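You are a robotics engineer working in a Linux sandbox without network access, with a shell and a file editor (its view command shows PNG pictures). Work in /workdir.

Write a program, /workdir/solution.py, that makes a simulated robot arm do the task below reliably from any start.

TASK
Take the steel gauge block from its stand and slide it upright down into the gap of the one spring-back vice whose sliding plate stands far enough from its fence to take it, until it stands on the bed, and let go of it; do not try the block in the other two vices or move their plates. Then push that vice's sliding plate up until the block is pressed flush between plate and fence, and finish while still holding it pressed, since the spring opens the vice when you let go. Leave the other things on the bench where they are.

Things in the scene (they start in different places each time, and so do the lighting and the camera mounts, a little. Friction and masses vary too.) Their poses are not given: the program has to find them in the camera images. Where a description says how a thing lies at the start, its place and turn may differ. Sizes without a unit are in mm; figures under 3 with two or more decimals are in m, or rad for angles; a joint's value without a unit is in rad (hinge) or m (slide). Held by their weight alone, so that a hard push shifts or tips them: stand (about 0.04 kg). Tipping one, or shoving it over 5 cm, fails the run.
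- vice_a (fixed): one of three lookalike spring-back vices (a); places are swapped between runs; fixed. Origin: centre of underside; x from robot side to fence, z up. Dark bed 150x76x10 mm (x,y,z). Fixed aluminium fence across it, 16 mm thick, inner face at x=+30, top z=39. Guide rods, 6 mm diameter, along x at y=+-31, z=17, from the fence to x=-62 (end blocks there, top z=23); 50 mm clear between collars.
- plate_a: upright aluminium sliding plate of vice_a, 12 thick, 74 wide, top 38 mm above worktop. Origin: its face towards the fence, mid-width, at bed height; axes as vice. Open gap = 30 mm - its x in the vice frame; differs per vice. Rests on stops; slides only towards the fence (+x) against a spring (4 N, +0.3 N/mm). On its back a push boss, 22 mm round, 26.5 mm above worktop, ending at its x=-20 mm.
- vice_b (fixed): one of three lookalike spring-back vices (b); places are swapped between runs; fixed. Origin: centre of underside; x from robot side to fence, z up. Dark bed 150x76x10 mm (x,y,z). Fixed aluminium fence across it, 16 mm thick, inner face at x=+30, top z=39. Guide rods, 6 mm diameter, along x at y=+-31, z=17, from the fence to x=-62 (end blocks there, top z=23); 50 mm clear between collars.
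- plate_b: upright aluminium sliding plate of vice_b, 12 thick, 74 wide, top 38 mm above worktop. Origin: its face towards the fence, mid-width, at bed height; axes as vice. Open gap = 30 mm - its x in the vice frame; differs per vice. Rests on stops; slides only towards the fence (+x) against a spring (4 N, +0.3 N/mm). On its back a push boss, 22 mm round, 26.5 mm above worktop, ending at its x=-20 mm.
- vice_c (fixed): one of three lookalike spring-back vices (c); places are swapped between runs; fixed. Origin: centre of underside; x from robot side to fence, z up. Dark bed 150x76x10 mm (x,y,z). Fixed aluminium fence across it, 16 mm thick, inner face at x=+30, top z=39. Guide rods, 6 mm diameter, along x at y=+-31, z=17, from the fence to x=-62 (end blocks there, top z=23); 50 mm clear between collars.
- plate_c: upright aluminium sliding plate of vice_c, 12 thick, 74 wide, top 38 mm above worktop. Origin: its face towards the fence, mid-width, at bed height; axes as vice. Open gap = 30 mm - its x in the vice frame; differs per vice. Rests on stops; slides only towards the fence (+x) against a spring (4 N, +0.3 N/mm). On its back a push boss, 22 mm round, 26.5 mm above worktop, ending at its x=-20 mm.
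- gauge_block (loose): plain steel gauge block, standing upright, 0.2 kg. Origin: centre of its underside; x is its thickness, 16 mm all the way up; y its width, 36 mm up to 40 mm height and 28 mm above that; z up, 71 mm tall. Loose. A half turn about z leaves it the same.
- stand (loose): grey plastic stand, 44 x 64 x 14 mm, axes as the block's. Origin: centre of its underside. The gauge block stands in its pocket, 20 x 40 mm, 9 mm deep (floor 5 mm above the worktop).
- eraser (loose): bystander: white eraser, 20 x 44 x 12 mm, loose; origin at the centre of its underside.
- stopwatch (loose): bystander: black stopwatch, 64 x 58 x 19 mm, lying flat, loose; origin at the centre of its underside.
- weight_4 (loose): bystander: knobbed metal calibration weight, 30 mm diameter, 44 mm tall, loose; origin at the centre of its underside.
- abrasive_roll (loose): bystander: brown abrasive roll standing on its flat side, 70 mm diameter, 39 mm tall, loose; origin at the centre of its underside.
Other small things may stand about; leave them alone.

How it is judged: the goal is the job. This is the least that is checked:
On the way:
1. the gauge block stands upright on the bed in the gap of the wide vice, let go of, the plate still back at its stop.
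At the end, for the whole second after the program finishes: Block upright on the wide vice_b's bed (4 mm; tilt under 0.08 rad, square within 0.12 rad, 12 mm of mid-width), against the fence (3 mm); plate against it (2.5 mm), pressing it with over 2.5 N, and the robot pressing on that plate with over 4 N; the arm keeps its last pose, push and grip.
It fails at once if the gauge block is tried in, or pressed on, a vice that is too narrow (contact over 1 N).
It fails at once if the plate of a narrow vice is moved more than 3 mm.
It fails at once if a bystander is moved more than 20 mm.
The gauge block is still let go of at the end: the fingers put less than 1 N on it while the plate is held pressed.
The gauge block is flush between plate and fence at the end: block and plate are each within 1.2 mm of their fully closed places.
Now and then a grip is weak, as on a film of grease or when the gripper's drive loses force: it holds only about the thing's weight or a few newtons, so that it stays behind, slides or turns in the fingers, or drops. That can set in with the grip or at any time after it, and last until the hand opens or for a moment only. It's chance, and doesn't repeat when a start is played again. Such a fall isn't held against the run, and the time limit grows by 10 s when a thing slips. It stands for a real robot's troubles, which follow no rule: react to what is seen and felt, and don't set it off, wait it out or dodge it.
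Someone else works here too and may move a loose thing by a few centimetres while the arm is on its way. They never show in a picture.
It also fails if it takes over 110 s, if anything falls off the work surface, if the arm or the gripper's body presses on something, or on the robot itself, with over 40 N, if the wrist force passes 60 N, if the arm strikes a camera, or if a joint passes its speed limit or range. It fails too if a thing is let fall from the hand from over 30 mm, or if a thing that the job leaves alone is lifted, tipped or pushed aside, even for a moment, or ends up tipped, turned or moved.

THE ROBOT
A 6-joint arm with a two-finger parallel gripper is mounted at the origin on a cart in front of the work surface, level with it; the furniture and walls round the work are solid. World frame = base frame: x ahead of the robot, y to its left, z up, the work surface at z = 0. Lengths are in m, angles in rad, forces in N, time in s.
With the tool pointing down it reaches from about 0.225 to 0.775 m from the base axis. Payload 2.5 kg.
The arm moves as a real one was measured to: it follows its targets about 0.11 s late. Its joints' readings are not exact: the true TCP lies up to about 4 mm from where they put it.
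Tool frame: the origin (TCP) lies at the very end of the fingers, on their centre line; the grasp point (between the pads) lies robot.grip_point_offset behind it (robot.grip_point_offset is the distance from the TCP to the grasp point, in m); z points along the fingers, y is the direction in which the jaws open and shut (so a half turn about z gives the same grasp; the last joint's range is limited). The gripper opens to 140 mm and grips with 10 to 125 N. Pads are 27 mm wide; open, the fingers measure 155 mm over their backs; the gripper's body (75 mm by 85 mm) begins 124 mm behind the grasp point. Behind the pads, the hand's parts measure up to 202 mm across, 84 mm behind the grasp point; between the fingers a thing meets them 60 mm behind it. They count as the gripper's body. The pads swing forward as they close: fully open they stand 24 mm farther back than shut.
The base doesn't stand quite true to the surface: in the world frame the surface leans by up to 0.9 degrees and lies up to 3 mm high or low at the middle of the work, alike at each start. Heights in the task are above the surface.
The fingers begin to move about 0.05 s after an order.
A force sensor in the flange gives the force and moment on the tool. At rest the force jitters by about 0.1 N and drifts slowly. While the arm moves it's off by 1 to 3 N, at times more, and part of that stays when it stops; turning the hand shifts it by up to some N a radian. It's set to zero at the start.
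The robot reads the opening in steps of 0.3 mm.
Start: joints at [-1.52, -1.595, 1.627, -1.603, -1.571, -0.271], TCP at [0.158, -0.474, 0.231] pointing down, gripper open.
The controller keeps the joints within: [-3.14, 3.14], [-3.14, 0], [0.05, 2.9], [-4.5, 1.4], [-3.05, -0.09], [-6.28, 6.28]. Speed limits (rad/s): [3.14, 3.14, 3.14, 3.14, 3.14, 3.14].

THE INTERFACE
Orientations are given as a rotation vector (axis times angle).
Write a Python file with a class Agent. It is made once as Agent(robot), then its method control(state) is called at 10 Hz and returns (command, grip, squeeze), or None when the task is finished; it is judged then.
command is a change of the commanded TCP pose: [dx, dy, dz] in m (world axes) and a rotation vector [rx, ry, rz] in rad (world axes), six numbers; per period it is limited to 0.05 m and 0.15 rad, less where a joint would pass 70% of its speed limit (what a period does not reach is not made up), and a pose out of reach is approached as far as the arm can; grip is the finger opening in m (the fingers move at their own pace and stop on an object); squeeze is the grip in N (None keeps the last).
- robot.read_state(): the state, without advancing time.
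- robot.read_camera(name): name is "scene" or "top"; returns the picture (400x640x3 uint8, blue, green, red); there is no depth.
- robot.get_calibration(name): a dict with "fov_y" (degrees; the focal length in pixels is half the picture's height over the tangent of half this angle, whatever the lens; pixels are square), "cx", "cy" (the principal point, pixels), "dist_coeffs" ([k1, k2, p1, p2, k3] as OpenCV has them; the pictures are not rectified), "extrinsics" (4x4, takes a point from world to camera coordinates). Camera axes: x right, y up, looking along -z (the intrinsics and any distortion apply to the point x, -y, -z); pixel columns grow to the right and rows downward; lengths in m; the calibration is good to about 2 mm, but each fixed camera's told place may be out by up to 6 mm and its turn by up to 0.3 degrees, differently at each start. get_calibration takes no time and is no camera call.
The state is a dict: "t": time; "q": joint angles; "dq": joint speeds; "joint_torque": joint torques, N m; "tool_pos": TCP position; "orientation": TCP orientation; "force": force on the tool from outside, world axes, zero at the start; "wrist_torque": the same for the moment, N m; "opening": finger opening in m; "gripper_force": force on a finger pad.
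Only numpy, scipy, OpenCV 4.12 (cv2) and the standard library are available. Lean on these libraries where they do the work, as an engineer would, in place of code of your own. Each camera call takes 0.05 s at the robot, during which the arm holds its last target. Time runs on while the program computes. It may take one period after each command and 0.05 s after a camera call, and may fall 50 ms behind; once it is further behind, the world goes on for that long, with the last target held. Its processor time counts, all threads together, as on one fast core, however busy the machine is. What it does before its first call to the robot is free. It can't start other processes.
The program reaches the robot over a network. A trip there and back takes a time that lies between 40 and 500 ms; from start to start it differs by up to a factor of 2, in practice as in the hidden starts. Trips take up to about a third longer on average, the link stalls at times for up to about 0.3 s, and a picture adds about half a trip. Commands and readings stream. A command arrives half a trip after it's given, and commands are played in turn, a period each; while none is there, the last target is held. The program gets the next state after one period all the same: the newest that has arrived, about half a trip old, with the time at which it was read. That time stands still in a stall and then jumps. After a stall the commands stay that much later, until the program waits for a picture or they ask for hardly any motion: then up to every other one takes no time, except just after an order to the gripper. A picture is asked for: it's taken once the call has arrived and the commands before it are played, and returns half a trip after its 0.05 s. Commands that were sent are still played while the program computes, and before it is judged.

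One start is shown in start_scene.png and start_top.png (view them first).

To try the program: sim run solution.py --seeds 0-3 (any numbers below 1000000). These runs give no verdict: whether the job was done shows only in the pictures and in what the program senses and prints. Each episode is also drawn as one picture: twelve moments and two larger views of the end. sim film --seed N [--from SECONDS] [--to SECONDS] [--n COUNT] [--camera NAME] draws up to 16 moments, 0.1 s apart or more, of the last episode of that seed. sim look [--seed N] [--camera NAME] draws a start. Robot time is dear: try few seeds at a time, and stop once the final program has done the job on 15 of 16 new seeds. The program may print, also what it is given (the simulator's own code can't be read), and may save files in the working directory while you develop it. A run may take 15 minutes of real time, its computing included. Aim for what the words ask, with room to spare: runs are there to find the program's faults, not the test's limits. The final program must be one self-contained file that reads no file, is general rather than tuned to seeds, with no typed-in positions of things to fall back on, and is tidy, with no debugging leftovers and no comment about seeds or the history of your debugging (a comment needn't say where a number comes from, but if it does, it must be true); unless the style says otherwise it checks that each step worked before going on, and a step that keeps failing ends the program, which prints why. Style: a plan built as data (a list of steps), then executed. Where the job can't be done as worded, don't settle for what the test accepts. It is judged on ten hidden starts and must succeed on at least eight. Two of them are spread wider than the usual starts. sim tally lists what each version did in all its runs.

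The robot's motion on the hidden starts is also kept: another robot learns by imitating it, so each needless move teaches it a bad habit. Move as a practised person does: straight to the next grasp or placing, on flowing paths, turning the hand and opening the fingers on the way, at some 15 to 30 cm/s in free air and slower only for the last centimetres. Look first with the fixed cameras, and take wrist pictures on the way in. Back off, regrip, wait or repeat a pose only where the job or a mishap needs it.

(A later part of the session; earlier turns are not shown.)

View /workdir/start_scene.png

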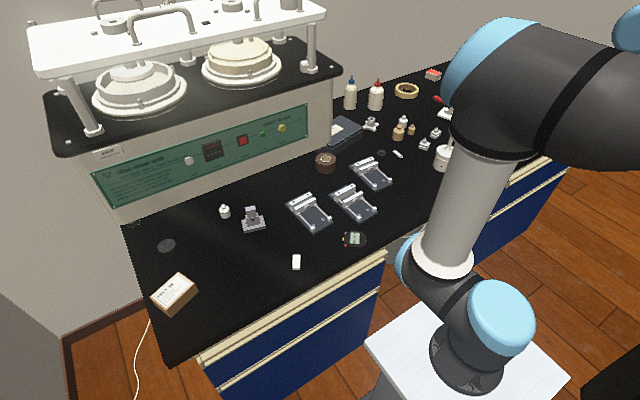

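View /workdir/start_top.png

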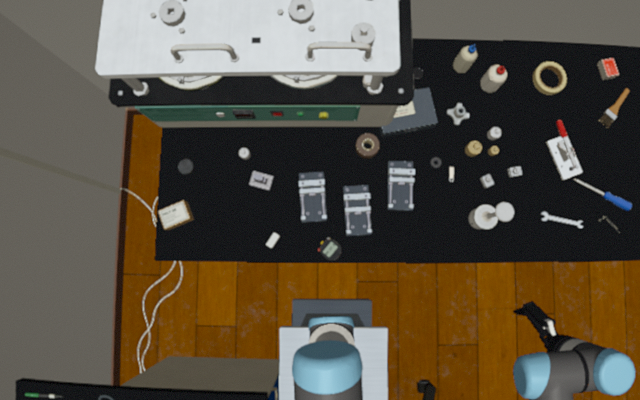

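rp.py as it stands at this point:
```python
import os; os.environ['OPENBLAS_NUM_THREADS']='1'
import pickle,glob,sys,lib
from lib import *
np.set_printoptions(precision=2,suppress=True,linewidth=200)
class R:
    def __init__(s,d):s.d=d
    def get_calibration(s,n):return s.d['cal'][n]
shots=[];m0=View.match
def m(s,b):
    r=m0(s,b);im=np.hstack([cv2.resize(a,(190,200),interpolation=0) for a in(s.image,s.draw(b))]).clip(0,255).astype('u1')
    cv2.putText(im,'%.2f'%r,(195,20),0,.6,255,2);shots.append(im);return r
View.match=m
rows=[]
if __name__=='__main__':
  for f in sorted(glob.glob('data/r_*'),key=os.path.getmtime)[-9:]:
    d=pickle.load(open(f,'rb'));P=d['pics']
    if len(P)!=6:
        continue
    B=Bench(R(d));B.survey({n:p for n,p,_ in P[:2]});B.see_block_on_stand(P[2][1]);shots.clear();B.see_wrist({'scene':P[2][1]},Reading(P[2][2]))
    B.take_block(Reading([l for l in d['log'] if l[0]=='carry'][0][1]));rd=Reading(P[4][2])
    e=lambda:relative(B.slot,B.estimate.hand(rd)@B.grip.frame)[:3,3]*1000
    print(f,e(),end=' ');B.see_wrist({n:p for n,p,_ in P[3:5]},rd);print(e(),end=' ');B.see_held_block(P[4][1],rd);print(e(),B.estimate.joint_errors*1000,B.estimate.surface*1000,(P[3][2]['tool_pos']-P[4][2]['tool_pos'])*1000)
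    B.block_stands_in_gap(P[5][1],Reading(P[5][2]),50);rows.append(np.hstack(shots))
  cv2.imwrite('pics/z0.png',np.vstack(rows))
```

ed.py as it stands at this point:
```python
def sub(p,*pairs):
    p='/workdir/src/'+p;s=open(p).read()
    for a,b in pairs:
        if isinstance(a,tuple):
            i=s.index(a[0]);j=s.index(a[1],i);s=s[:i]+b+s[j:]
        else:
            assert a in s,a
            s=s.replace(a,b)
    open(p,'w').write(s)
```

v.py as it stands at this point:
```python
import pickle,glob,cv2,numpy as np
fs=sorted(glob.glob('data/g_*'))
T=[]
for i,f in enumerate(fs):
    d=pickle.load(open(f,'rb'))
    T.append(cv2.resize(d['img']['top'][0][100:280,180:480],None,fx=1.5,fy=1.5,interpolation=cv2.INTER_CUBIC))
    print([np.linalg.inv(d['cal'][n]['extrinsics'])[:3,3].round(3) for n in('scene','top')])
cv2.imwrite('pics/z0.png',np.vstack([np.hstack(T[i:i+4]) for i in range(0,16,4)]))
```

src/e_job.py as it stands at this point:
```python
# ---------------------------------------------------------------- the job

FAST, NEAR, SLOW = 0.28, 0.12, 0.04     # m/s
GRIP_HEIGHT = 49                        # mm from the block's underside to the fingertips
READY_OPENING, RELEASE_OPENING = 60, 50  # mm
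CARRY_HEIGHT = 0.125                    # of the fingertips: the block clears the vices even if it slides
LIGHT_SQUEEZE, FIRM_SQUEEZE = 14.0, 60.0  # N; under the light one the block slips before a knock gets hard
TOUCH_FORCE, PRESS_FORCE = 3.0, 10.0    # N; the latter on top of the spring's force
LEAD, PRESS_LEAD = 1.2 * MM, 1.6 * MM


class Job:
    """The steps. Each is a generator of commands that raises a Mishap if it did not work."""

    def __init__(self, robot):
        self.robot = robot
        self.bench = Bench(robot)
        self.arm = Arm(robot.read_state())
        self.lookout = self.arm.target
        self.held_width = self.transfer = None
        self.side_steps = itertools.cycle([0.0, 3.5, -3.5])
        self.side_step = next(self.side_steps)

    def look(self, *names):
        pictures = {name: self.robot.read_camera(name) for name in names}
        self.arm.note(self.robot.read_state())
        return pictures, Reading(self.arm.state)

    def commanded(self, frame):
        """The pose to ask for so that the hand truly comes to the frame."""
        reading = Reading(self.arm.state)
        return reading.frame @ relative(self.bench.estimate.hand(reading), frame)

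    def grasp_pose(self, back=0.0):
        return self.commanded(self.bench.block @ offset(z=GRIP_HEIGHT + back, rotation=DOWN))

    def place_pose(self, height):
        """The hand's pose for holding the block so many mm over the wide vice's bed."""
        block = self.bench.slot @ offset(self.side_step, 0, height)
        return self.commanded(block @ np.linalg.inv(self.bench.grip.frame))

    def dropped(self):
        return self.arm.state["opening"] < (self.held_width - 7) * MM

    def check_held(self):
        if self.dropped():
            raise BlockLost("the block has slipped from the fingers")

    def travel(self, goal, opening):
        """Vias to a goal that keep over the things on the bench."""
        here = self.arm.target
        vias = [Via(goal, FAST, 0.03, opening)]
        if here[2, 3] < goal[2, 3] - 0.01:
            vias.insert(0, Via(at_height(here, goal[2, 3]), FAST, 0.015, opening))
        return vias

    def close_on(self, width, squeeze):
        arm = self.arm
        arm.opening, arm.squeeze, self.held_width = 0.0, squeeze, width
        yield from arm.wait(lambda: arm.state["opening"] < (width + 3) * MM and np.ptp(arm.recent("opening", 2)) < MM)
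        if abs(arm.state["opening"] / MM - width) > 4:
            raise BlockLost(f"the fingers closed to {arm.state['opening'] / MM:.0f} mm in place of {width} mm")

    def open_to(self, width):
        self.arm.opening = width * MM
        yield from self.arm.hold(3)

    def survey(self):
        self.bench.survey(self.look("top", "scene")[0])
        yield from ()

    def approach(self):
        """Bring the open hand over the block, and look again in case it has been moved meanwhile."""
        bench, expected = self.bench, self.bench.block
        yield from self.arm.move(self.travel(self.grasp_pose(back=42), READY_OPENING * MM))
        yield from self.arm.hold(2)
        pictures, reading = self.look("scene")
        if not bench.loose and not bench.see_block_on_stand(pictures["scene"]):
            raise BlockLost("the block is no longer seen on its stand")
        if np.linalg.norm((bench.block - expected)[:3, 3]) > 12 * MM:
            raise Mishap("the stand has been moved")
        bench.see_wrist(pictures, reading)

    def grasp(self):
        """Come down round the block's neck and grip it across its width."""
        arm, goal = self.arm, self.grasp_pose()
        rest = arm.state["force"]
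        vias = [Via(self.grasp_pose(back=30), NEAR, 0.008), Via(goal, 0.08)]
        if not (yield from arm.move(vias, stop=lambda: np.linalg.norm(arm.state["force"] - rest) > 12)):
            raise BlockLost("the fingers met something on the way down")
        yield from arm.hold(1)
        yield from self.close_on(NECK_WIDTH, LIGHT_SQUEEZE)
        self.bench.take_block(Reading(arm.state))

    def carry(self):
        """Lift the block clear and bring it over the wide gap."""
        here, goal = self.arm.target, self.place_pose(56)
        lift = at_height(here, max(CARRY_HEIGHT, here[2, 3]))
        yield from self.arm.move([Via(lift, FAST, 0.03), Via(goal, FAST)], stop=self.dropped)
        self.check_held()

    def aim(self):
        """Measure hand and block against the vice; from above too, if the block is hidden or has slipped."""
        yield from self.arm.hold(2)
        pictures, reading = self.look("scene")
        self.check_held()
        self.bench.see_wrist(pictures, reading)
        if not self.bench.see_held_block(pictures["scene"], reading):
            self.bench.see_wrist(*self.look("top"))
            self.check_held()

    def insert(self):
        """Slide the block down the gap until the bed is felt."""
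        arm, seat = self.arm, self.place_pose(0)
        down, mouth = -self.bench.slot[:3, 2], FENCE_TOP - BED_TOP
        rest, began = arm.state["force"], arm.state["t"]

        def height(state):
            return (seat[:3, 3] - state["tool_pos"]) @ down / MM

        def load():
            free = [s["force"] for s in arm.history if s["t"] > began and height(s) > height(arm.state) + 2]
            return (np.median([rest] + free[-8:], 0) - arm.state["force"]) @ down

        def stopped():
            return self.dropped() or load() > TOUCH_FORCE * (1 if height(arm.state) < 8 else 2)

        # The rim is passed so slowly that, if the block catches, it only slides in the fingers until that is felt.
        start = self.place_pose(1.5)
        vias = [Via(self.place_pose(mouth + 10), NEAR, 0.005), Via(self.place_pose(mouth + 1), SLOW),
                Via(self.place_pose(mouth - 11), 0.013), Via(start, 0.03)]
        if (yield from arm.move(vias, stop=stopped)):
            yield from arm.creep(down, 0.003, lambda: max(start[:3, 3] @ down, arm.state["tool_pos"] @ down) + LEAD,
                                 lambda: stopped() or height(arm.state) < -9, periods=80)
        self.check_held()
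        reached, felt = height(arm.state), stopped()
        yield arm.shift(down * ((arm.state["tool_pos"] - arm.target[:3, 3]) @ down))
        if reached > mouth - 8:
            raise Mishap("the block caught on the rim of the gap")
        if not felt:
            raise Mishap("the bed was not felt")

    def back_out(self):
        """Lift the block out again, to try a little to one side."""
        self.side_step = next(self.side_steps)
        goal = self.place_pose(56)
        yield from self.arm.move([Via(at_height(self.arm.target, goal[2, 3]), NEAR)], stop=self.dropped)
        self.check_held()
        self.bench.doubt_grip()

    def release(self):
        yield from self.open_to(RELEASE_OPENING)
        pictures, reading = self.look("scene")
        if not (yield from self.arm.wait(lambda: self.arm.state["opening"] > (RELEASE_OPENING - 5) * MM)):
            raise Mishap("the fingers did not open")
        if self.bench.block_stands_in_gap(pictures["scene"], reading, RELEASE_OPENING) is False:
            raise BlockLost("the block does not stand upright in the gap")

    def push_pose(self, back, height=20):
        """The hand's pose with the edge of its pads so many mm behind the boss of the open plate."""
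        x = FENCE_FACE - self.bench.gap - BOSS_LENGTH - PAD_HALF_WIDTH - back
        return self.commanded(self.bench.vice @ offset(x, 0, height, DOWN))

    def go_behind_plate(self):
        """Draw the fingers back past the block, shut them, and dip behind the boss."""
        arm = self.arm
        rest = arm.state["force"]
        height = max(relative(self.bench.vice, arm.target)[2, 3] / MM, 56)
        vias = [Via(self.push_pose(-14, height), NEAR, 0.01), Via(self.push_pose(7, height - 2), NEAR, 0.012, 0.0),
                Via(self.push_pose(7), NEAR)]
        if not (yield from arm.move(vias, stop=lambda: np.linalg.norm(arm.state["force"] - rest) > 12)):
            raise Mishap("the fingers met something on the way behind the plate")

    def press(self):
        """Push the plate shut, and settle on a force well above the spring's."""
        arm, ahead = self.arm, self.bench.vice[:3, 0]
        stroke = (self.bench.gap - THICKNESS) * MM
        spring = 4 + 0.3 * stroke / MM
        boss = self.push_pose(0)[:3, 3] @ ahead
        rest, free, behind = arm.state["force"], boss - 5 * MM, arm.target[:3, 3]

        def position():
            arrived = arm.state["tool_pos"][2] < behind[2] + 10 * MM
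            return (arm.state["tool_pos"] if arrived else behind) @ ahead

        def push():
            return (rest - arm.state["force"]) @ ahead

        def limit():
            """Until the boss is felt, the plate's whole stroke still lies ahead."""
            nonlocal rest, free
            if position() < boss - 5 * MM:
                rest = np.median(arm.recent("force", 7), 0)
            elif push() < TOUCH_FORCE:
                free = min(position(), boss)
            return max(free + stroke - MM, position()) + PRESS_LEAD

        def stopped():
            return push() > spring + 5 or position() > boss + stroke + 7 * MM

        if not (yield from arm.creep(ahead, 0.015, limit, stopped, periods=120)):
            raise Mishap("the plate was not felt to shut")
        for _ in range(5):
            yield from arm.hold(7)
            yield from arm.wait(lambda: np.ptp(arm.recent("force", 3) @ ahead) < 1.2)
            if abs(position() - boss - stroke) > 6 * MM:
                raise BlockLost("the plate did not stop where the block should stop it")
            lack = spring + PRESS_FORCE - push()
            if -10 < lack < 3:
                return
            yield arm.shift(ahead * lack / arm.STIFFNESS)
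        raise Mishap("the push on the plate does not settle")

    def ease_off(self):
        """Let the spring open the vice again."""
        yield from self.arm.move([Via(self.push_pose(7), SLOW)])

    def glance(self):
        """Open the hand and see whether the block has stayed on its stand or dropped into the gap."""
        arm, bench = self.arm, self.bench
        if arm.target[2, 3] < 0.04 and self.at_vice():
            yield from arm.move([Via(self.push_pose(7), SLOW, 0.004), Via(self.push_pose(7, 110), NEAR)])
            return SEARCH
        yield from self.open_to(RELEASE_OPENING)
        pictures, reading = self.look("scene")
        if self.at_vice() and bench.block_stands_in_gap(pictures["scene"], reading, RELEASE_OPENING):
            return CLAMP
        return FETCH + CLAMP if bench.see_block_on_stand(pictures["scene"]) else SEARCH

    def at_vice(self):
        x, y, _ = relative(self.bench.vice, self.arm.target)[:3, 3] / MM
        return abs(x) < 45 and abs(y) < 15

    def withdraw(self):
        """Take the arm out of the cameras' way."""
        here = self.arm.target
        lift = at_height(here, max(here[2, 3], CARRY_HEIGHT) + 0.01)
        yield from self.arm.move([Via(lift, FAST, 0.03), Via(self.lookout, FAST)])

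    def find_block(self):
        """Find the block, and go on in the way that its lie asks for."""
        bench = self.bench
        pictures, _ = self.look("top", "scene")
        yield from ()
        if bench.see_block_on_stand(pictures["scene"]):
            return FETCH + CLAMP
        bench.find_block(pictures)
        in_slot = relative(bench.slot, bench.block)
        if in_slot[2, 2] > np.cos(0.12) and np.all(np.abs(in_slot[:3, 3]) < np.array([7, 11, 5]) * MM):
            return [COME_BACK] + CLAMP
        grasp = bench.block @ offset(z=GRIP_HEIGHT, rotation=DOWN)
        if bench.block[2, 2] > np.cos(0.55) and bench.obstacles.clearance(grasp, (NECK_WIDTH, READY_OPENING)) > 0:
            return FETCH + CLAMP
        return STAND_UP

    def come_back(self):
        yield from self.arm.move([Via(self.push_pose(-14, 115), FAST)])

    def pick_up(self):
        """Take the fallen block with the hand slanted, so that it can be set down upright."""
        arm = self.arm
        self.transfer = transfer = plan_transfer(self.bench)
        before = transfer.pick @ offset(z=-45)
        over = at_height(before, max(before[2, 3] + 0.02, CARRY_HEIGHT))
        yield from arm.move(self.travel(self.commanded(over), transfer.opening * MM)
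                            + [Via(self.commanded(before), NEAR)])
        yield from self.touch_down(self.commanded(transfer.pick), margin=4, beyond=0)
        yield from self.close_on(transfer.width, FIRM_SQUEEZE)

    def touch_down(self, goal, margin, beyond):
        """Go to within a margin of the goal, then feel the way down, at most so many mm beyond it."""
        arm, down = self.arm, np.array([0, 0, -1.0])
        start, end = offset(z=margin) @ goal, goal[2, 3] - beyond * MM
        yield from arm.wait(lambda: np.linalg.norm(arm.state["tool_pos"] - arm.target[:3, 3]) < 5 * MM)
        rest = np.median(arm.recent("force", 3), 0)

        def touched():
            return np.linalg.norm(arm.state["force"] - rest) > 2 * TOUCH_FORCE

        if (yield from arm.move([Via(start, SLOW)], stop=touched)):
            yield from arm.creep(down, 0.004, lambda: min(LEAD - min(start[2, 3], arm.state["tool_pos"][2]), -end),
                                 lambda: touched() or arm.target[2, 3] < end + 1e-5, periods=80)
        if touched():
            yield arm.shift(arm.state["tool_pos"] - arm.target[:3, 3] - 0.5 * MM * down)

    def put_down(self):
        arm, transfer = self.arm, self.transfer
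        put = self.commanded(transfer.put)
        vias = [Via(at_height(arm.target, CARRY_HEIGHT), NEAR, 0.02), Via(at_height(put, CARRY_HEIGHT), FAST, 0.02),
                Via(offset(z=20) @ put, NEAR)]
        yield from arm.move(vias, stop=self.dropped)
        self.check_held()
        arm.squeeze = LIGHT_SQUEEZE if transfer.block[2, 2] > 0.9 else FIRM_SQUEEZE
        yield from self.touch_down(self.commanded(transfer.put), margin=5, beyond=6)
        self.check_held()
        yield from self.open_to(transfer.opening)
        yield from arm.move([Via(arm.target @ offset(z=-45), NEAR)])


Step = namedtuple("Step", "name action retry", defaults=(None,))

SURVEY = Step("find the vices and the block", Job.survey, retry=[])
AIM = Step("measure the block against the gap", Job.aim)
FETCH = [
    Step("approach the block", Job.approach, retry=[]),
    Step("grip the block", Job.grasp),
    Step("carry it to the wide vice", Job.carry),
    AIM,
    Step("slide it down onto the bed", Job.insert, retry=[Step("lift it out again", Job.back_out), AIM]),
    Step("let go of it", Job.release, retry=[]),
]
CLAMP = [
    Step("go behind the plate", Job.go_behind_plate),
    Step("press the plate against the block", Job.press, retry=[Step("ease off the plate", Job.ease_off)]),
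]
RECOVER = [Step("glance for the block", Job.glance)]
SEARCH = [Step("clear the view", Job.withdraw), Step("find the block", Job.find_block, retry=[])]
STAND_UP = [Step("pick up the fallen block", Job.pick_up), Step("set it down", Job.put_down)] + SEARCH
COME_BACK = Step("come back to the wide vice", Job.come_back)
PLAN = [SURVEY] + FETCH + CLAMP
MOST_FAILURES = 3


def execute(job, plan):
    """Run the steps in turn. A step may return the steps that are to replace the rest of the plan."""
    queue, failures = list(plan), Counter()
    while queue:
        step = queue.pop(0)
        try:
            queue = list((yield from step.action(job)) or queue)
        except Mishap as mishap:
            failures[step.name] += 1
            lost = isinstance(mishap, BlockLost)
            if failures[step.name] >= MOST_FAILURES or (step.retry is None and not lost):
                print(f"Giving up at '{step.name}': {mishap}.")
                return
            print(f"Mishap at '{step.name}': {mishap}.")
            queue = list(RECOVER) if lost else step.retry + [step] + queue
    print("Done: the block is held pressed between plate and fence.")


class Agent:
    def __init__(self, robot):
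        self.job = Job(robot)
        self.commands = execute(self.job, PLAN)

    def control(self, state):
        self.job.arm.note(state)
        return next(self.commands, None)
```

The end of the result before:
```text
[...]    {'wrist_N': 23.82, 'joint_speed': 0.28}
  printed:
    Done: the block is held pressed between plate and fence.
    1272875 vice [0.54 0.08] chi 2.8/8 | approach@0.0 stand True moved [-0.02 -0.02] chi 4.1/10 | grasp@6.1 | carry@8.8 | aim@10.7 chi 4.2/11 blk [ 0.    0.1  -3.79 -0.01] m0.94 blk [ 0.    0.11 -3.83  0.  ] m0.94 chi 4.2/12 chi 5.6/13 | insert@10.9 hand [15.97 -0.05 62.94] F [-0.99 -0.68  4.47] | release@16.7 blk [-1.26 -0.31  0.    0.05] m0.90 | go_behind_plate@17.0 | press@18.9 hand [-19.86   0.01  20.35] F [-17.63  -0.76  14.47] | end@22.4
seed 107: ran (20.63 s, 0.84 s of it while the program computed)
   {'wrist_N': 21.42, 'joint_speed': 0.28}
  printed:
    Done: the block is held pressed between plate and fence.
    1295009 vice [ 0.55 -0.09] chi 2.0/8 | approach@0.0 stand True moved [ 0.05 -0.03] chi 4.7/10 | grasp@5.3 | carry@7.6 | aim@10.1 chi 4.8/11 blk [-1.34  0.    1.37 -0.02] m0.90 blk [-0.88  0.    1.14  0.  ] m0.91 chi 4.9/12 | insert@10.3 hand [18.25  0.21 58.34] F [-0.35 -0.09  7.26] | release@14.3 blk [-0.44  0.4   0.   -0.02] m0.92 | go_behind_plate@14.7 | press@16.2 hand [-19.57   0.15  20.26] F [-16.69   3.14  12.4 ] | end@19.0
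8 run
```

```bash
cd /workdir; cat > t5.py <<'E'
from rp import *
img=np.full((900,1500,3),255,'u1')
for k,f in enumerate(sorted(glob.glob('data/r_*'),key=os.path.getmtime)[-8:]):
    d=pickle.load(open(f,'rb'));W=d['vice'];S=[l[1] for l in d['log'] if l[0] in('press','end')]
    X=apply(np.linalg.inv(W),[s['tool_pos'] for s in S])*1000;F=-np.array([s['force'] for s in S])@W[:3,0];m=X[:,2]<X[-1,2]+3;X=X[m,0];F=F[m];F-=np.median(F[:4])
    col=[int(c) for c in np.random.default_rng(k).integers(0,220,3)]
    x0=np.interp(11,np.maximum.accumulate(F),X)
    P=np.int32(np.c_[1400+(X-x0)*80,400-F*18]);cv2.polylines(img,[P],False,col,1);[cv2.circle(img,tuple(map(int,p)),3,col,-1) for p in P]
    if k==2:
        t=np.array([l[1]['t'] for l in d['log']]);p=np.array([l[1]['tool_pos'] for l in d['log']]);t,i=np.unique(t,return_index=True);v=np.linalg.norm(np.diff(p[i],axis=0),axis=1)/np.diff(t)
        cv2.polylines(img,[np.int32(np.c_[t[1:]*70,880-v*1300])],False,(0,0,0),1)
for x in(0,-8):cv2.line(img,(1400+80*x,0),(1400+80*x,440),(0,0,255))
cv2.imwrite('pics/z0.png',img)
E
python3 t5.py
cat > rim.py <<'E'
def _t(s,c,name):
    if name=='approach' and not hasattr(s,'k'):s.k=1;s.job.side_step=7 if s.id%2 else -7
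    return c
Agent.tamper=_t
E
cat > drop2.py <<'E'
def _t(s,c,name):
    s.k=getattr(s,'k',0)
    if name=='insert' and s.k<3 and (s.job.arm.target-s.job.place_pose(0))[2,3]<.024+.012*(s.id%3):
        s.k+=1;print('drop',s.id%3);return c[0],.036,c[2]
    return c
Agent.tamper=_t
E
cat src/*.py dev.py rim.py > ed_run.py; sim run ed_run.py --seeds 40-41 | grep -v drawn| sed 's/peaks.*limit)://';cat src/*.py dev.py drop2.py > ed_run.py; sim run ed_run.py --seeds 42-44 | grep -v drawn| sed 's/peaks.*limit)://'
```

View /workdir/pics/z0.png

```text
seed 40: ran (23.85 s, 1.06 s of it while the program computed)
   {'wrist_N': 29.69, 'joint_speed': 0.3}
  printed:
    Mishap at 'slide it down onto the bed': the block caught on the rim of the gap.
    Done: the block is held pressed between plate and fence.
    1272494 vice [0.57 0.13] chi 6.5/8 | approach@0.0 stand True moved [-0.01  0.02] chi 6.8/10 | grasp@5.1 | carry@7.4 | aim@9.0 chi 7.1/11 blk [ 0.    0.39 -0.58 -0.02] m0.92 blk [ 0.    0.52 -0.63  0.  ] m0.91 chi 7.4/12 | insert@9.2 hand [10.63 -0.04 86.82] F [-1.06 -0.62 15.4 ] | back_out@11.2 | aim@11.7 chi 8.0/13 blk [0.   0.14 0.94 0.03] m0.93 blk [0.   0.08 1.15 0.  ] m0.92 chi 8.0/14 chi 9.5/15 | insert@11.9 hand [18.99 -0.07 58.86] F [-0.93 -0.19  7.4 ] | release@16.8 blk [1.38 0.06 0.   0.05] m0.91 | go_behind_plate@17.1 | press@18.7 hand [-19.05   0.02  20.38] F [-17.68  -1.71  13.97] | end@22.1
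seed 41: ran (25.31 s, 1.06 s of it while the program computed)
   {'wrist_N': 31.45, 'joint_speed': 0.26}
  printed:
    Mishap at 'slide it down onto the bed': the block caught on the rim of the gap.
    Done: the block is held pressed between plate and fence.
    1288660 vice [0.58 0.2 ] chi 1.6/8 | approach@0.0 stand True moved [ 0.08 -0.03] chi 2.1/10 | grasp@5.7 | carry@8.1 | aim@9.6 chi 2.2/11 blk [ 0.    0.09 -0.23 -0.01] m0.91 blk [ 0.    0.08 -0.31  0.  ] m0.91 chi 2.2/12 | insert@9.7 hand [11.33 -0.02 86.63] F [-1.68 -0.24 17.  ] | back_out@11.8 | aim@12.3 chi 2.3/13 blk [ 0.   -0.04  0.17  0.05] m0.91 blk [ 0.   -0.1   0.29  0.  ] m0.90 chi 2.3/14 chi 5.1/15 | insert@12.5 hand [20.16 -0.06 58.99] F [-2.52  0.19  9.48] | release@17.6 blk [-0.26 -0.2   0.    0.02] m0.93 | go_behind_plate@17.9 | press@19.5 hand [-17.82   0.02  20.4 ] F [-17.41  -1.66  12.93] | end@23.6
2 run
seed 42: ran (27.57 s, 1.81 s of it while the program computed)
   {'wrist_N': 21.86, 'joint_speed': 0.26}
  printed:
    drop 1
    drop 1
    drop 1
    Mishap at 'slide it down onto the bed': the block has slipped from the fingers.
    1288222 vice [ 0.58 -0.01] chi 0.7/8 | approach@0.0 stand True moved [-0.02 -0.05] chi 1.4/10 | grasp@5.2 | carry@7.7 | aim@9.4 chi 1.5/11 blk [ 0.   -3.38 -0.28 -0.04] m0.87 blk [ 0.   -2.66  0.01  0.  ] m0.87 chi 2.7/12 | insert@9.7 hand [18.41  0.13 86.47] F [-0.03 -0.22  2.38] | glance@11.6 blk [7.95 8.18 0.   0.13] m0.57 stand False moved [-0.05 -0.07] | withdraw@11.9
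    Done: the block is held pressed between plate and fence.
    1288222 vice [ 0.58 -0.01] stand False moved [-0.05 -0.07] found [602.45  -0.54   8.22] up [-0.    0.01  1.  ] | come_back@15.8 | go_behind_plate@20.8 | press@22.0 hand [-18.29   0.73  20.45] F [-17.16   0.67  12.74] | end@25.9
seed 43: ran (19.87 s, 0.86 s of it while the program computed)
   {'wrist_N': 53.53, 'joint_speed': 0.36}
  printed:
    drop 0
    drop 0
    drop 0
    Mishap at 'slide it down onto the bed': the block caught on the rim of the gap.
    Mishap at 'lift it out again': the block has slipped from the fingers.
    1317489 vice [0.63 0.08] chi 4.4/8 | approach@0.0 stand True moved [ 0.06 -0.1 ] chi 4.9/10 | grasp@5.1 | carry@7.4 | aim@9.0 chi 5.0/11 blk [ 0.    0.85 -0.2  -0.05] m0.93 blk [0.   1.52 1.17 0.  ] m0.90 chi 5.5/12 | insert@9.2 hand [17.27  0.07 81.78] F [ 0.54 -0.54 15.87] | back_out@11.7 | glance@11.9
    Done: the block is held pressed between plate and fence.
    1317489 vice [0.63 0.08] blk [-1.68 -0.64  0.    0.04] m0.93 | go_behind_plate@12.2 | press@14.2 hand [-17.8    0.03  20.48] F [-17.5   -2.46  12.47] | end@18.2
seed 44: ran (20.93 s, 0.83 s of it while the program computed)
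   {'wrist_N': 22.38, 'joint_speed': 0.26}
  printed:
    drop 2
    drop 2
    drop 2
    Mishap at 'slide it down onto the bed': the block has slipped from the fingers.
    Done: the block is held pressed between plate and fence.
    1301789 vice [0.58 0.08] chi 1.8/8 | approach@0.0 stand True moved [0.03 0.04] chi 3.3/10 | grasp@6.2 | carry@8.9 | aim@10.8 chi 4.1/11 blk [ 0.    0.61 -0.05 -0.04] m0.90 blk [0.   1.06 0.17 0.  ] m0.89 chi 4.5/12 | insert@11.0 hand [17.73 -0.03 91.77] F [ 0.48 -0.31  0.91] | glance@13.1 blk [-0.45 -2.8   0.    0.03] m0.93 | go_behind_plate@13.4 | press@15.5 hand [-22.1    0.02  20.4 ] F [-18.43  -1.52  14.03] | end@19.1
3 run
```

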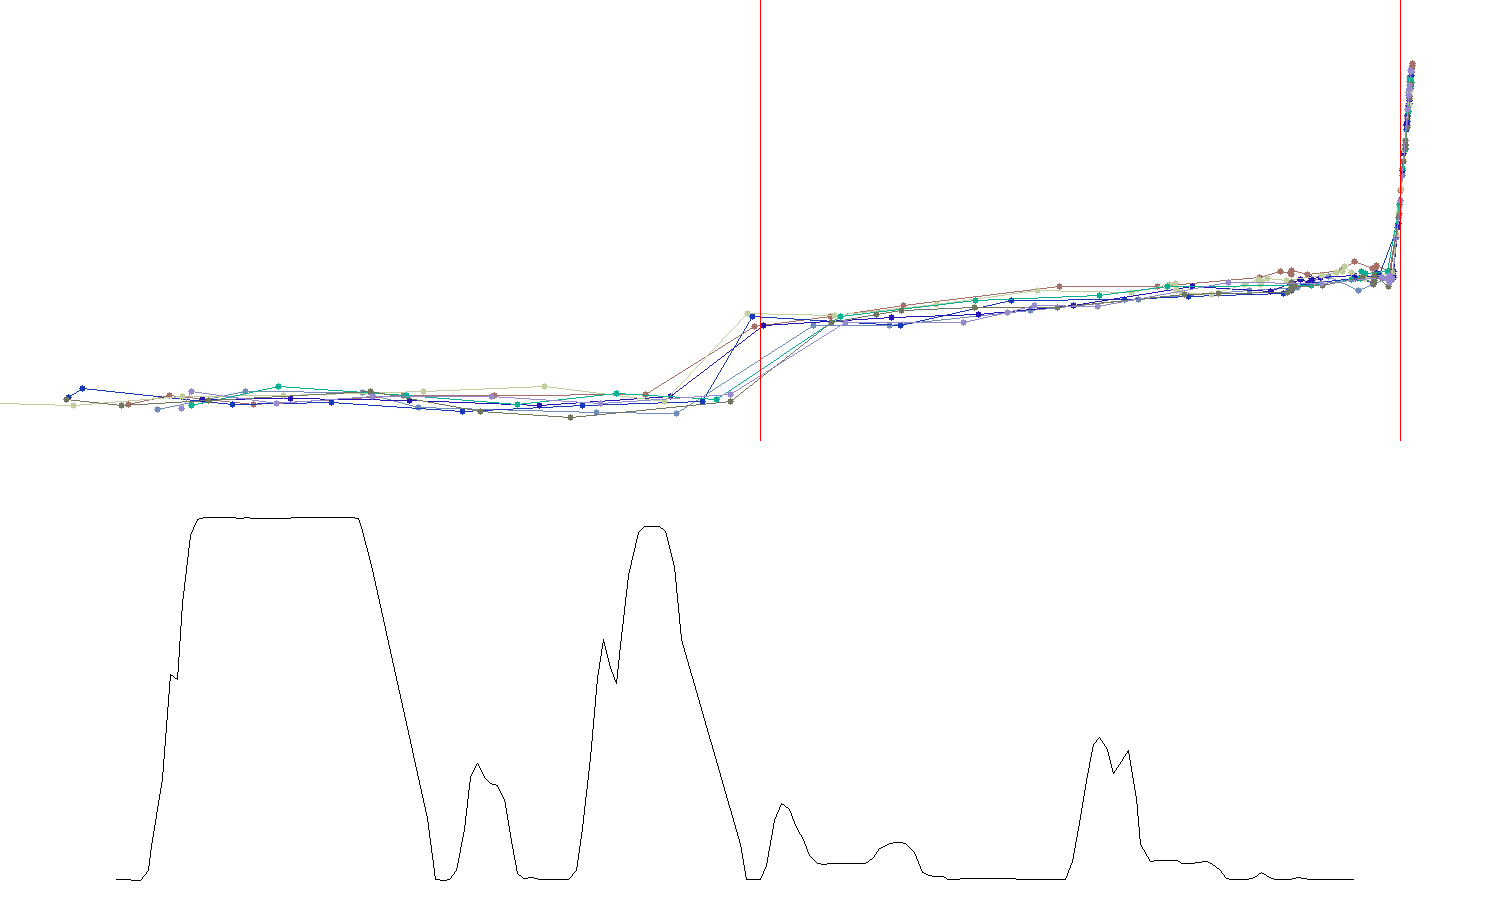

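```bash
cd /workdir; python3 - <<'E'
from ed import sub
sub('e_job.py',('''            elif push() < TOUCH_FORCE:
                free = min(position(), boss)
            return max(free + stroke - MM, position()) + PRESS_LEAD''','''            elif push() < 0.6 * SPRING_PRELOAD:
                free = position()
            return max(min(free, boss) + stroke, position()) + PRESS_LEAD'''),
("spring = 4 + 0.3 * stroke / MM","spring = SPRING_PRELOAD + SPRING_RATE * stroke"),
('''            lack = spring''','''            if position() - free < stroke - MM:
                raise Mishap("the plate stopped short of its stroke")
            lack = spring'''),
('''            if -10 < lack < 3:
''','''            if -12 < lack < 3:
                print(f"The plate is shut after about {(position() - free) / MM:.0f} mm and held with {push():.0f} N.")
'''),
(("FAST, NEAR, SLOW =","\n\nclass Job"),'''FAST, NEAR, SLOW = 0.28, 0.12, 0.04          # m/s
GRIP_HEIGHT = 49                             # mm from the block's underside to the fingertips
READY_OPENING, RELEASE_OPENING = 60, 50      # mm
CARRY_HEIGHT = 0.125                         # m, of the fingertips: the block clears the vices even if it slides
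HOVER = 56                                   # mm from the bed to the block's underside, for the look at the gap
LIGHT_SQUEEZE, FIRM_SQUEEZE = 14.0, 60.0     # N; under the light one the block slips before a knock gets hard
TOUCH_FORCE, PRESS_FORCE = 3.0, 10.0         # N; the latter on top of the spring's force
SPRING_PRELOAD, SPRING_RATE = 4.0, 0.3 / MM  # N, N/m
LEAD, PRESS_LEAD = 1.2 * MM, 1.6 * MM        # how far the target may run ahead into a contact
'''),("place_pose(56)","place_pose(HOVER)"),
('''    def survey(self):
        self.bench.survey(self.look("top", "scene")[0])
        yield from ()
''','''    def survey(self):
        self.bench.survey(self.look("top", "scene")[0])
        yield from ()
'''))
E
cat src/*.py > solution.py; awk 'length>120' solution.py; wc -l solution.py; sed -n '/^# -* the job/,$p' solution.py
```

```bash
cd /workdir; sim run solution.py --seeds 2000-2007 | sed 's/peaks.*limit)://'
```

```text
1324 solution.py
# ---------------------------------------------------------------- the job

FAST, NEAR, SLOW = 0.28, 0.12, 0.04          # m/s
GRIP_HEIGHT = 49                             # mm from the block's underside to the fingertips
READY_OPENING, RELEASE_OPENING = 60, 50      # mm
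CARRY_HEIGHT = 0.125                         # m, of the fingertips: the block clears the vices even if it slides
HOVER = 56                                   # mm from the bed to the block's underside, for the look at the gap
LIGHT_SQUEEZE, FIRM_SQUEEZE = 14.0, 60.0     # N; under the light one the block slips before a knock gets hard
TOUCH_FORCE, PRESS_FORCE = 3.0, 10.0         # N; the latter on top of the spring's force
SPRING_PRELOAD, SPRING_RATE = 4.0, 0.3 / MM  # N, N/m
LEAD, PRESS_LEAD = 1.2 * MM, 1.6 * MM        # how far the target may run ahead into a contact


class Job:
    """The steps. Each is a generator of commands that raises a Mishap if it did not work."""

    def __init__(self, robot):
        self.robot = robot
        self.bench = Bench(robot)
        self.arm = Arm(robot.read_state())
        self.lookout = self.arm.target
        self.held_width = self.transfer = None
        self.side_steps = itertools.cycle([0.0, 3.5, -3.5])
        self.side_step = next(self.side_steps)

    def look(self, *names):
        pictures = {name: self.robot.read_camera(name) for name in names}
        self.arm.note(self.robot.read_state())
        return pictures, Reading(self.arm.state)

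    def commanded(self, frame):
        """The pose to ask for so that the hand truly comes to the frame."""
        reading = Reading(self.arm.state)
        return reading.frame @ relative(self.bench.estimate.hand(reading), frame)

    def grasp_pose(self, back=0.0):
        return self.commanded(self.bench.block @ offset(z=GRIP_HEIGHT + back, rotation=DOWN))

    def place_pose(self, height):
        """The hand's pose for holding the block so many mm over the wide vice's bed."""
        block = self.bench.slot @ offset(self.side_step, 0, height)
        return self.commanded(block @ np.linalg.inv(self.bench.grip.frame))

    def dropped(self):
        return self.arm.state["opening"] < (self.held_width - 7) * MM

    def check_held(self):
        if self.dropped():
            raise BlockLost("the block has slipped from the fingers")

    def travel(self, goal, opening):
        """Vias to a goal that keep over the things on the bench."""
        here = self.arm.target
        vias = [Via(goal, FAST, 0.03, opening)]
        if here[2, 3] < goal[2, 3] - 0.01:
            vias.insert(0, Via(at_height(here, goal[2, 3]), FAST, 0.015, opening))
        return vias

    def close_on(self, width, squeeze):
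        arm = self.arm
        arm.opening, arm.squeeze, self.held_width = 0.0, squeeze, width
        yield from arm.wait(lambda: arm.state["opening"] < (width + 3) * MM and np.ptp(arm.recent("opening", 2)) < MM)
        if abs(arm.state["opening"] / MM - width) > 4:
            raise BlockLost(f"the fingers closed to {arm.state['opening'] / MM:.0f} mm in place of {width} mm")

    def open_to(self, width):
        self.arm.opening = width * MM
        yield from self.arm.hold(3)

    def survey(self):
        self.bench.survey(self.look("top", "scene")[0])
        yield from ()

    def approach(self):
        """Bring the open hand over the block, and look again in case it has been moved meanwhile."""
        bench, expected = self.bench, self.bench.block
        yield from self.arm.move(self.travel(self.grasp_pose(back=42), READY_OPENING * MM))
        yield from self.arm.hold(2)
        pictures, reading = self.look("scene")
        if not bench.loose and not bench.see_block_on_stand(pictures["scene"]):
            raise BlockLost("the block is no longer seen on its stand")
        if np.linalg.norm((bench.block - expected)[:3, 3]) > 12 * MM:
            raise Mishap("the stand has been moved")
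        bench.see_wrist(pictures, reading)

    def grasp(self):
        """Come down round the block's neck and grip it across its width."""
        arm, goal = self.arm, self.grasp_pose()
        rest = arm.state["force"]
        vias = [Via(self.grasp_pose(back=30), NEAR, 0.008), Via(goal, 0.08)]
        if not (yield from arm.move(vias, stop=lambda: np.linalg.norm(arm.state["force"] - rest) > 12)):
            raise BlockLost("the fingers met something on the way down")
        yield from arm.hold(1)
        yield from self.close_on(NECK_WIDTH, LIGHT_SQUEEZE)
        self.bench.take_block(Reading(arm.state))

    def carry(self):
        """Lift the block clear and bring it over the wide gap."""
        here, goal = self.arm.target, self.place_pose(HOVER)
        lift = at_height(here, max(CARRY_HEIGHT, here[2, 3]))
        yield from self.arm.move([Via(lift, FAST, 0.03), Via(goal, FAST)], stop=self.dropped)
        self.check_held()

    def aim(self):
        """Measure hand and block against the vice; from above too, if the block is hidden or has slipped."""
        yield from self.arm.hold(2)
        pictures, reading = self.look("scene")
        self.check_held()
        self.bench.see_wrist(pictures, reading)
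        if not self.bench.see_held_block(pictures["scene"], reading):
            self.bench.see_wrist(*self.look("top"))
            self.check_held()

    def insert(self):
        """Slide the block down the gap until the bed is felt."""
        arm, seat = self.arm, self.place_pose(0)
        down, mouth = -self.bench.slot[:3, 2], FENCE_TOP - BED_TOP
        rest, began = arm.state["force"], arm.state["t"]

        def height(state):
            return (seat[:3, 3] - state["tool_pos"]) @ down / MM

        def load():
            free = [s["force"] for s in arm.history if s["t"] > began and height(s) > height(arm.state) + 2]
            return (np.median([rest] + free[-8:], 0) - arm.state["force"]) @ down

        def stopped():
            return self.dropped() or load() > TOUCH_FORCE * (1 if height(arm.state) < 8 else 2)

        # The rim is passed so slowly that, if the block catches, it only slides in the fingers until that is felt.
        start = self.place_pose(1.5)
        vias = [Via(self.place_pose(mouth + 10), NEAR, 0.005), Via(self.place_pose(mouth + 1), SLOW),
                Via(self.place_pose(mouth - 11), 0.013), Via(start, 0.03)]
        if (yield from arm.move(vias, stop=stopped)):
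            yield from arm.creep(down, 0.003, lambda: max(start[:3, 3] @ down, arm.state["tool_pos"] @ down) + LEAD,
                                 lambda: stopped() or height(arm.state) < -9, periods=80)
        self.check_held()
        reached, felt = height(arm.state), stopped()
        yield arm.shift(down * ((arm.state["tool_pos"] - arm.target[:3, 3]) @ down))
        if reached > mouth - 8:
            raise Mishap("the block caught on the rim of the gap")
        if not felt:
            raise Mishap("the bed was not felt")

    def back_out(self):
        """Lift the block out again, to try a little to one side."""
        self.side_step = next(self.side_steps)
        goal = self.place_pose(HOVER)
        yield from self.arm.move([Via(at_height(self.arm.target, goal[2, 3]), NEAR)], stop=self.dropped)
        self.check_held()
        self.bench.doubt_grip()

    def release(self):
        yield from self.open_to(RELEASE_OPENING)
        pictures, reading = self.look("scene")
        if not (yield from self.arm.wait(lambda: self.arm.state["opening"] > (RELEASE_OPENING - 5) * MM)):
            raise Mishap("the fingers did not open")
        if self.bench.block_stands_in_gap(pictures["scene"], reading, RELEASE_OPENING) is False:
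            raise BlockLost("the block does not stand upright in the gap")

    def push_pose(self, back, height=20):
        """The hand's pose with the edge of its pads so many mm behind the boss of the open plate."""
        x = FENCE_FACE - self.bench.gap - BOSS_LENGTH - PAD_HALF_WIDTH - back
        return self.commanded(self.bench.vice @ offset(x, 0, height, DOWN))

    def go_behind_plate(self):
        """Draw the fingers back past the block, shut them, and dip behind the boss."""
        arm = self.arm
        rest = arm.state["force"]
        height = max(relative(self.bench.vice, arm.target)[2, 3] / MM, 56)
        vias = [Via(self.push_pose(-14, height), NEAR, 0.01), Via(self.push_pose(7, height - 2), NEAR, 0.012, 0.0),
                Via(self.push_pose(7), NEAR)]
        if not (yield from arm.move(vias, stop=lambda: np.linalg.norm(arm.state["force"] - rest) > 12)):
            raise Mishap("the fingers met something on the way behind the plate")

    def press(self):
        """Push the plate shut, and settle on a force well above the spring's."""
        arm, ahead = self.arm, self.bench.vice[:3, 0]
        stroke = (self.bench.gap - THICKNESS) * MM
        spring = SPRING_PRELOAD + SPRING_RATE * stroke
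        boss = self.push_pose(0)[:3, 3] @ ahead
        rest, free, behind = arm.state["force"], boss - 5 * MM, arm.target[:3, 3]

        def position():
            arrived = arm.state["tool_pos"][2] < behind[2] + 10 * MM
            return (arm.state["tool_pos"] if arrived else behind) @ ahead

        def push():
            return (rest - arm.state["force"]) @ ahead

        def limit():
            """Until the boss is felt, the plate's whole stroke still lies ahead."""
            nonlocal rest, free
            if position() < boss - 5 * MM:
                rest = np.median(arm.recent("force", 7), 0)
            elif push() < 0.6 * SPRING_PRELOAD:
                free = position()
            return max(min(free, boss) + stroke, position()) + PRESS_LEAD

        def stopped():
            return push() > spring + 5 or position() > boss + stroke + 7 * MM

        if not (yield from arm.creep(ahead, 0.015, limit, stopped, periods=120)):
            raise Mishap("the plate was not felt to shut")
        for _ in range(5):
            yield from arm.hold(7)
            yield from arm.wait(lambda: np.ptp(arm.recent("force", 3) @ ahead) < 1.2)
            if abs(position() - boss - stroke) > 6 * MM:
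                raise BlockLost("the plate did not stop where the block should stop it")
            if position() - free < stroke - MM:
                raise Mishap("the plate stopped short of its stroke")
            lack = spring + PRESS_FORCE - push()
            if -12 < lack < 3:
                print(f"The plate is shut after about {(position() - free) / MM:.0f} mm and held with {push():.0f} N.")
                return
            yield arm.shift(ahead * lack / arm.STIFFNESS)
        raise Mishap("the push on the plate does not settle")

    def ease_off(self):
        """Let the spring open the vice again."""
        yield from self.arm.move([Via(self.push_pose(7), SLOW)])

    def glance(self):
        """Open the hand and see whether the block has stayed on its stand or dropped into the gap."""
        arm, bench = self.arm, self.bench
        if arm.target[2, 3] < 0.04 and self.at_vice():
            yield from arm.move([Via(self.push_pose(7), SLOW, 0.004), Via(self.push_pose(7, 110), NEAR)])
            return SEARCH
        yield from self.open_to(RELEASE_OPENING)
        pictures, reading = self.look("scene")
        if self.at_vice() and bench.block_stands_in_gap(pictures["scene"], reading, RELEASE_OPENING):
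            return CLAMP
        return FETCH + CLAMP if bench.see_block_on_stand(pictures["scene"]) else SEARCH

    def at_vice(self):
        x, y, _ = relative(self.bench.vice, self.arm.target)[:3, 3] / MM
        return abs(x) < 45 and abs(y) < 15

    def withdraw(self):
        """Take the arm out of the cameras' way."""
        here = self.arm.target
        lift = at_height(here, max(here[2, 3], CARRY_HEIGHT) + 0.01)
        yield from self.arm.move([Via(lift, FAST, 0.03), Via(self.lookout, FAST)])

    def find_block(self):
        """Find the block, and go on in the way that its lie asks for."""
        bench = self.bench
        pictures, _ = self.look("top", "scene")
        yield from ()
        if bench.see_block_on_stand(pictures["scene"]):
            return FETCH + CLAMP
        bench.find_block(pictures)
        in_slot = relative(bench.slot, bench.block)
        if in_slot[2, 2] > np.cos(0.12) and np.all(np.abs(in_slot[:3, 3]) < np.array([7, 11, 5]) * MM):
            return [COME_BACK] + CLAMP
        grasp = bench.block @ offset(z=GRIP_HEIGHT, rotation=DOWN)
        if bench.block[2, 2] > np.cos(0.55) and bench.obstacles.clearance(grasp, (NECK_WIDTH, READY_OPENING)) > 0:
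            return FETCH + CLAMP
        return STAND_UP

    def come_back(self):
        yield from self.arm.move([Via(self.push_pose(-14, 115), FAST)])

    def pick_up(self):
        """Take the fallen block with the hand slanted, so that it can be set down upright."""
        arm = self.arm
        self.transfer = transfer = plan_transfer(self.bench)
        before = transfer.pick @ offset(z=-45)
        over = at_height(before, max(before[2, 3] + 0.02, CARRY_HEIGHT))
        yield from arm.move(self.travel(self.commanded(over), transfer.opening * MM)
                            + [Via(self.commanded(before), NEAR)])
        yield from self.touch_down(self.commanded(transfer.pick), margin=4, beyond=0)
        yield from self.close_on(transfer.width, FIRM_SQUEEZE)

    def touch_down(self, goal, margin, beyond):
        """Go to within a margin of the goal, then feel the way down, at most so many mm beyond it."""
        arm, down = self.arm, np.array([0, 0, -1.0])
        start, end = offset(z=margin) @ goal, goal[2, 3] - beyond * MM
        yield from arm.wait(lambda: np.linalg.norm(arm.state["tool_pos"] - arm.target[:3, 3]) < 5 * MM)
        rest = np.median(arm.recent("force", 3), 0)

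        def touched():
            return np.linalg.norm(arm.state["force"] - rest) > 2 * TOUCH_FORCE

        if (yield from arm.move([Via(start, SLOW)], stop=touched)):
            yield from arm.creep(down, 0.004, lambda: min(LEAD - min(start[2, 3], arm.state["tool_pos"][2]), -end),
                                 lambda: touched() or arm.target[2, 3] < end + 1e-5, periods=80)
        if touched():
            yield arm.shift(arm.state["tool_pos"] - arm.target[:3, 3] - 0.5 * MM * down)

    def put_down(self):
        arm, transfer = self.arm, self.transfer
        put = self.commanded(transfer.put)
        vias = [Via(at_height(arm.target, CARRY_HEIGHT), NEAR, 0.02), Via(at_height(put, CARRY_HEIGHT), FAST, 0.02),
                Via(offset(z=20) @ put, NEAR)]
        yield from arm.move(vias, stop=self.dropped)
        self.check_held()
        arm.squeeze = LIGHT_SQUEEZE if transfer.block[2, 2] > 0.9 else FIRM_SQUEEZE
        yield from self.touch_down(self.commanded(transfer.put), margin=5, beyond=6)
        self.check_held()
        yield from self.open_to(transfer.opening)
        yield from arm.move([Via(arm.target @ offset(z=-45), NEAR)])


Step = namedtuple("Step", "name action retry", defaults=(None,))

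SURVEY = Step("find the vices and the block", Job.survey, retry=[])
AIM = Step("measure the block against the gap", Job.aim)
FETCH = [
    Step("approach the block", Job.approach, retry=[]),
    Step("grip the block", Job.grasp),
    Step("carry it to the wide vice", Job.carry),
    AIM,
    Step("slide it down onto the bed", Job.insert, retry=[Step("lift it out again", Job.back_out), AIM]),
    Step("let go of it", Job.release, retry=[]),
]
CLAMP = [
    Step("go behind the plate", Job.go_behind_plate),
    Step("press the plate against the block", Job.press, retry=[Step("ease off the plate", Job.ease_off)]),
]
RECOVER = [Step("glance for the block", Job.glance)]
SEARCH = [Step("clear the view", Job.withdraw), Step("find the block", Job.find_block, retry=[])]
STAND_UP = [Step("pick up the fallen block", Job.pick_up), Step("set it down", Job.put_down)] + SEARCH
COME_BACK = Step("come back to the wide vice", Job.come_back)
PLAN = [SURVEY] + FETCH + CLAMP
MOST_FAILURES = 3


def execute(job, plan):
    """Run the steps in turn. A step may return the steps that are to replace the rest of the plan."""
    queue, failures = list(plan), Counter()
    while queue:
        step = queue.pop(0)
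        try:
            queue = list((yield from step.action(job)) or queue)
        except Mishap as mishap:
            failures[step.name] += 1
            lost = isinstance(mishap, BlockLost)
            if failures[step.name] >= MOST_FAILURES or (step.retry is None and not lost):
                print(f"Giving up at '{step.name}': {mishap}.")
                return
            print(f"Mishap at '{step.name}': {mishap}.")
            queue = list(RECOVER) if lost else step.retry + [step] + queue
    print("Done: the block is held pressed between plate and fence.")


class Agent:
    def __init__(self, robot):
        self.job = Job(robot)
        self.commands = execute(self.job, PLAN)

    def control(self, state):
        self.job.arm.note(state)
        return next(self.commands, None)
```

```text
seed 2000: ran (23.63 s, 0.88 s of it while the program computed)
   {'wrist_N': 22.68, 'joint_speed': 0.28}
  printed:
    The plate is shut after about 10 mm and held with 18 N.
    Done: the block is held pressed between plate and fence.
seed 2001: ran (22.42 s, 0.81 s of it while the program computed)
   {'wrist_N': 20.5, 'joint_speed': 0.26}
  printed:
    The plate is shut after about 10 mm and held with 16 N.
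    Done: the block is held pressed between plate and fence.
seed 2002: ran (30.99 s, 0.85 s of it while the program computed)
   {'wrist_N': 23.82, 'joint_speed': 0.28}
  printed:
    Mishap at 'carry it to the wide vice': the block has slipped from the fingers.
    The plate is shut after about 9 mm and held with 19 N.
    Done: the block is held pressed between plate and fence.
seed 2003: ran (21.24 s, 0.8 s of it while the program computed)
   {'wrist_N': 22.84, 'joint_speed': 0.24}
  printed:
    The plate is shut after about 8 mm and held with 18 N.
    Done: the block is held pressed between plate and fence.
seed 2004: ran (21.72 s, 0.96 s of it while the program computed)
   {'wrist_N': 23.13, 'joint_speed': 0.3}
  printed:
    The plate is shut after about 9 mm and held with 17 N.
    Done: the block is held pressed between plate and fence.
seed 2005: ran (30.22 s, 0.85 s of it while the program computed)
   {'wrist_N': 21.85, 'joint_speed': 0.29}
  printed:
    Mishap at 'carry it to the wide vice': the block has slipped from the fingers.
    The plate is shut after about 9 mm and held with 18 N.
    Done: the block is held pressed between plate and fence.
seed 2006: ran (23.83 s, 0.8 s of it while the program computed)
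   {'wrist_N': 21.94, 'joint_speed': 0.26}
  printed:
    The plate is shut after about 10 mm and held with 17 N.
    Done: the block is held pressed between plate and fence.
seed 2007: ran (23.45 s, 0.8 s of it while the program computed)
   {'wrist_N': 18.33, 'joint_speed': 0.27}
  printed:
    The plate is shut after about 10 mm and held with 15 N.
    Done: the block is held pressed between plate and fence.
seed 2000 drawn, picture: /workdir/pics/film_68_2000.png
seed 2001 drawn, picture: /workdir/pics/film_68_2001.png
seed 2002 drawn, picture: /workdir/pics/film_68_2002.png
seed 2003 drawn, picture: /workdir/pics/film_68_2003.png
seed 2004 drawn, picture: /workdir/pics/film_68_2004.png
seed 2005 drawn, picture: /workdir/pics/film_68_2005.png
seed 2006 drawn, picture: /workdir/pics/film_68_2006.png
seed 2007 drawn, picture: /workdir/pics/film_68_2007.png
8 run
```

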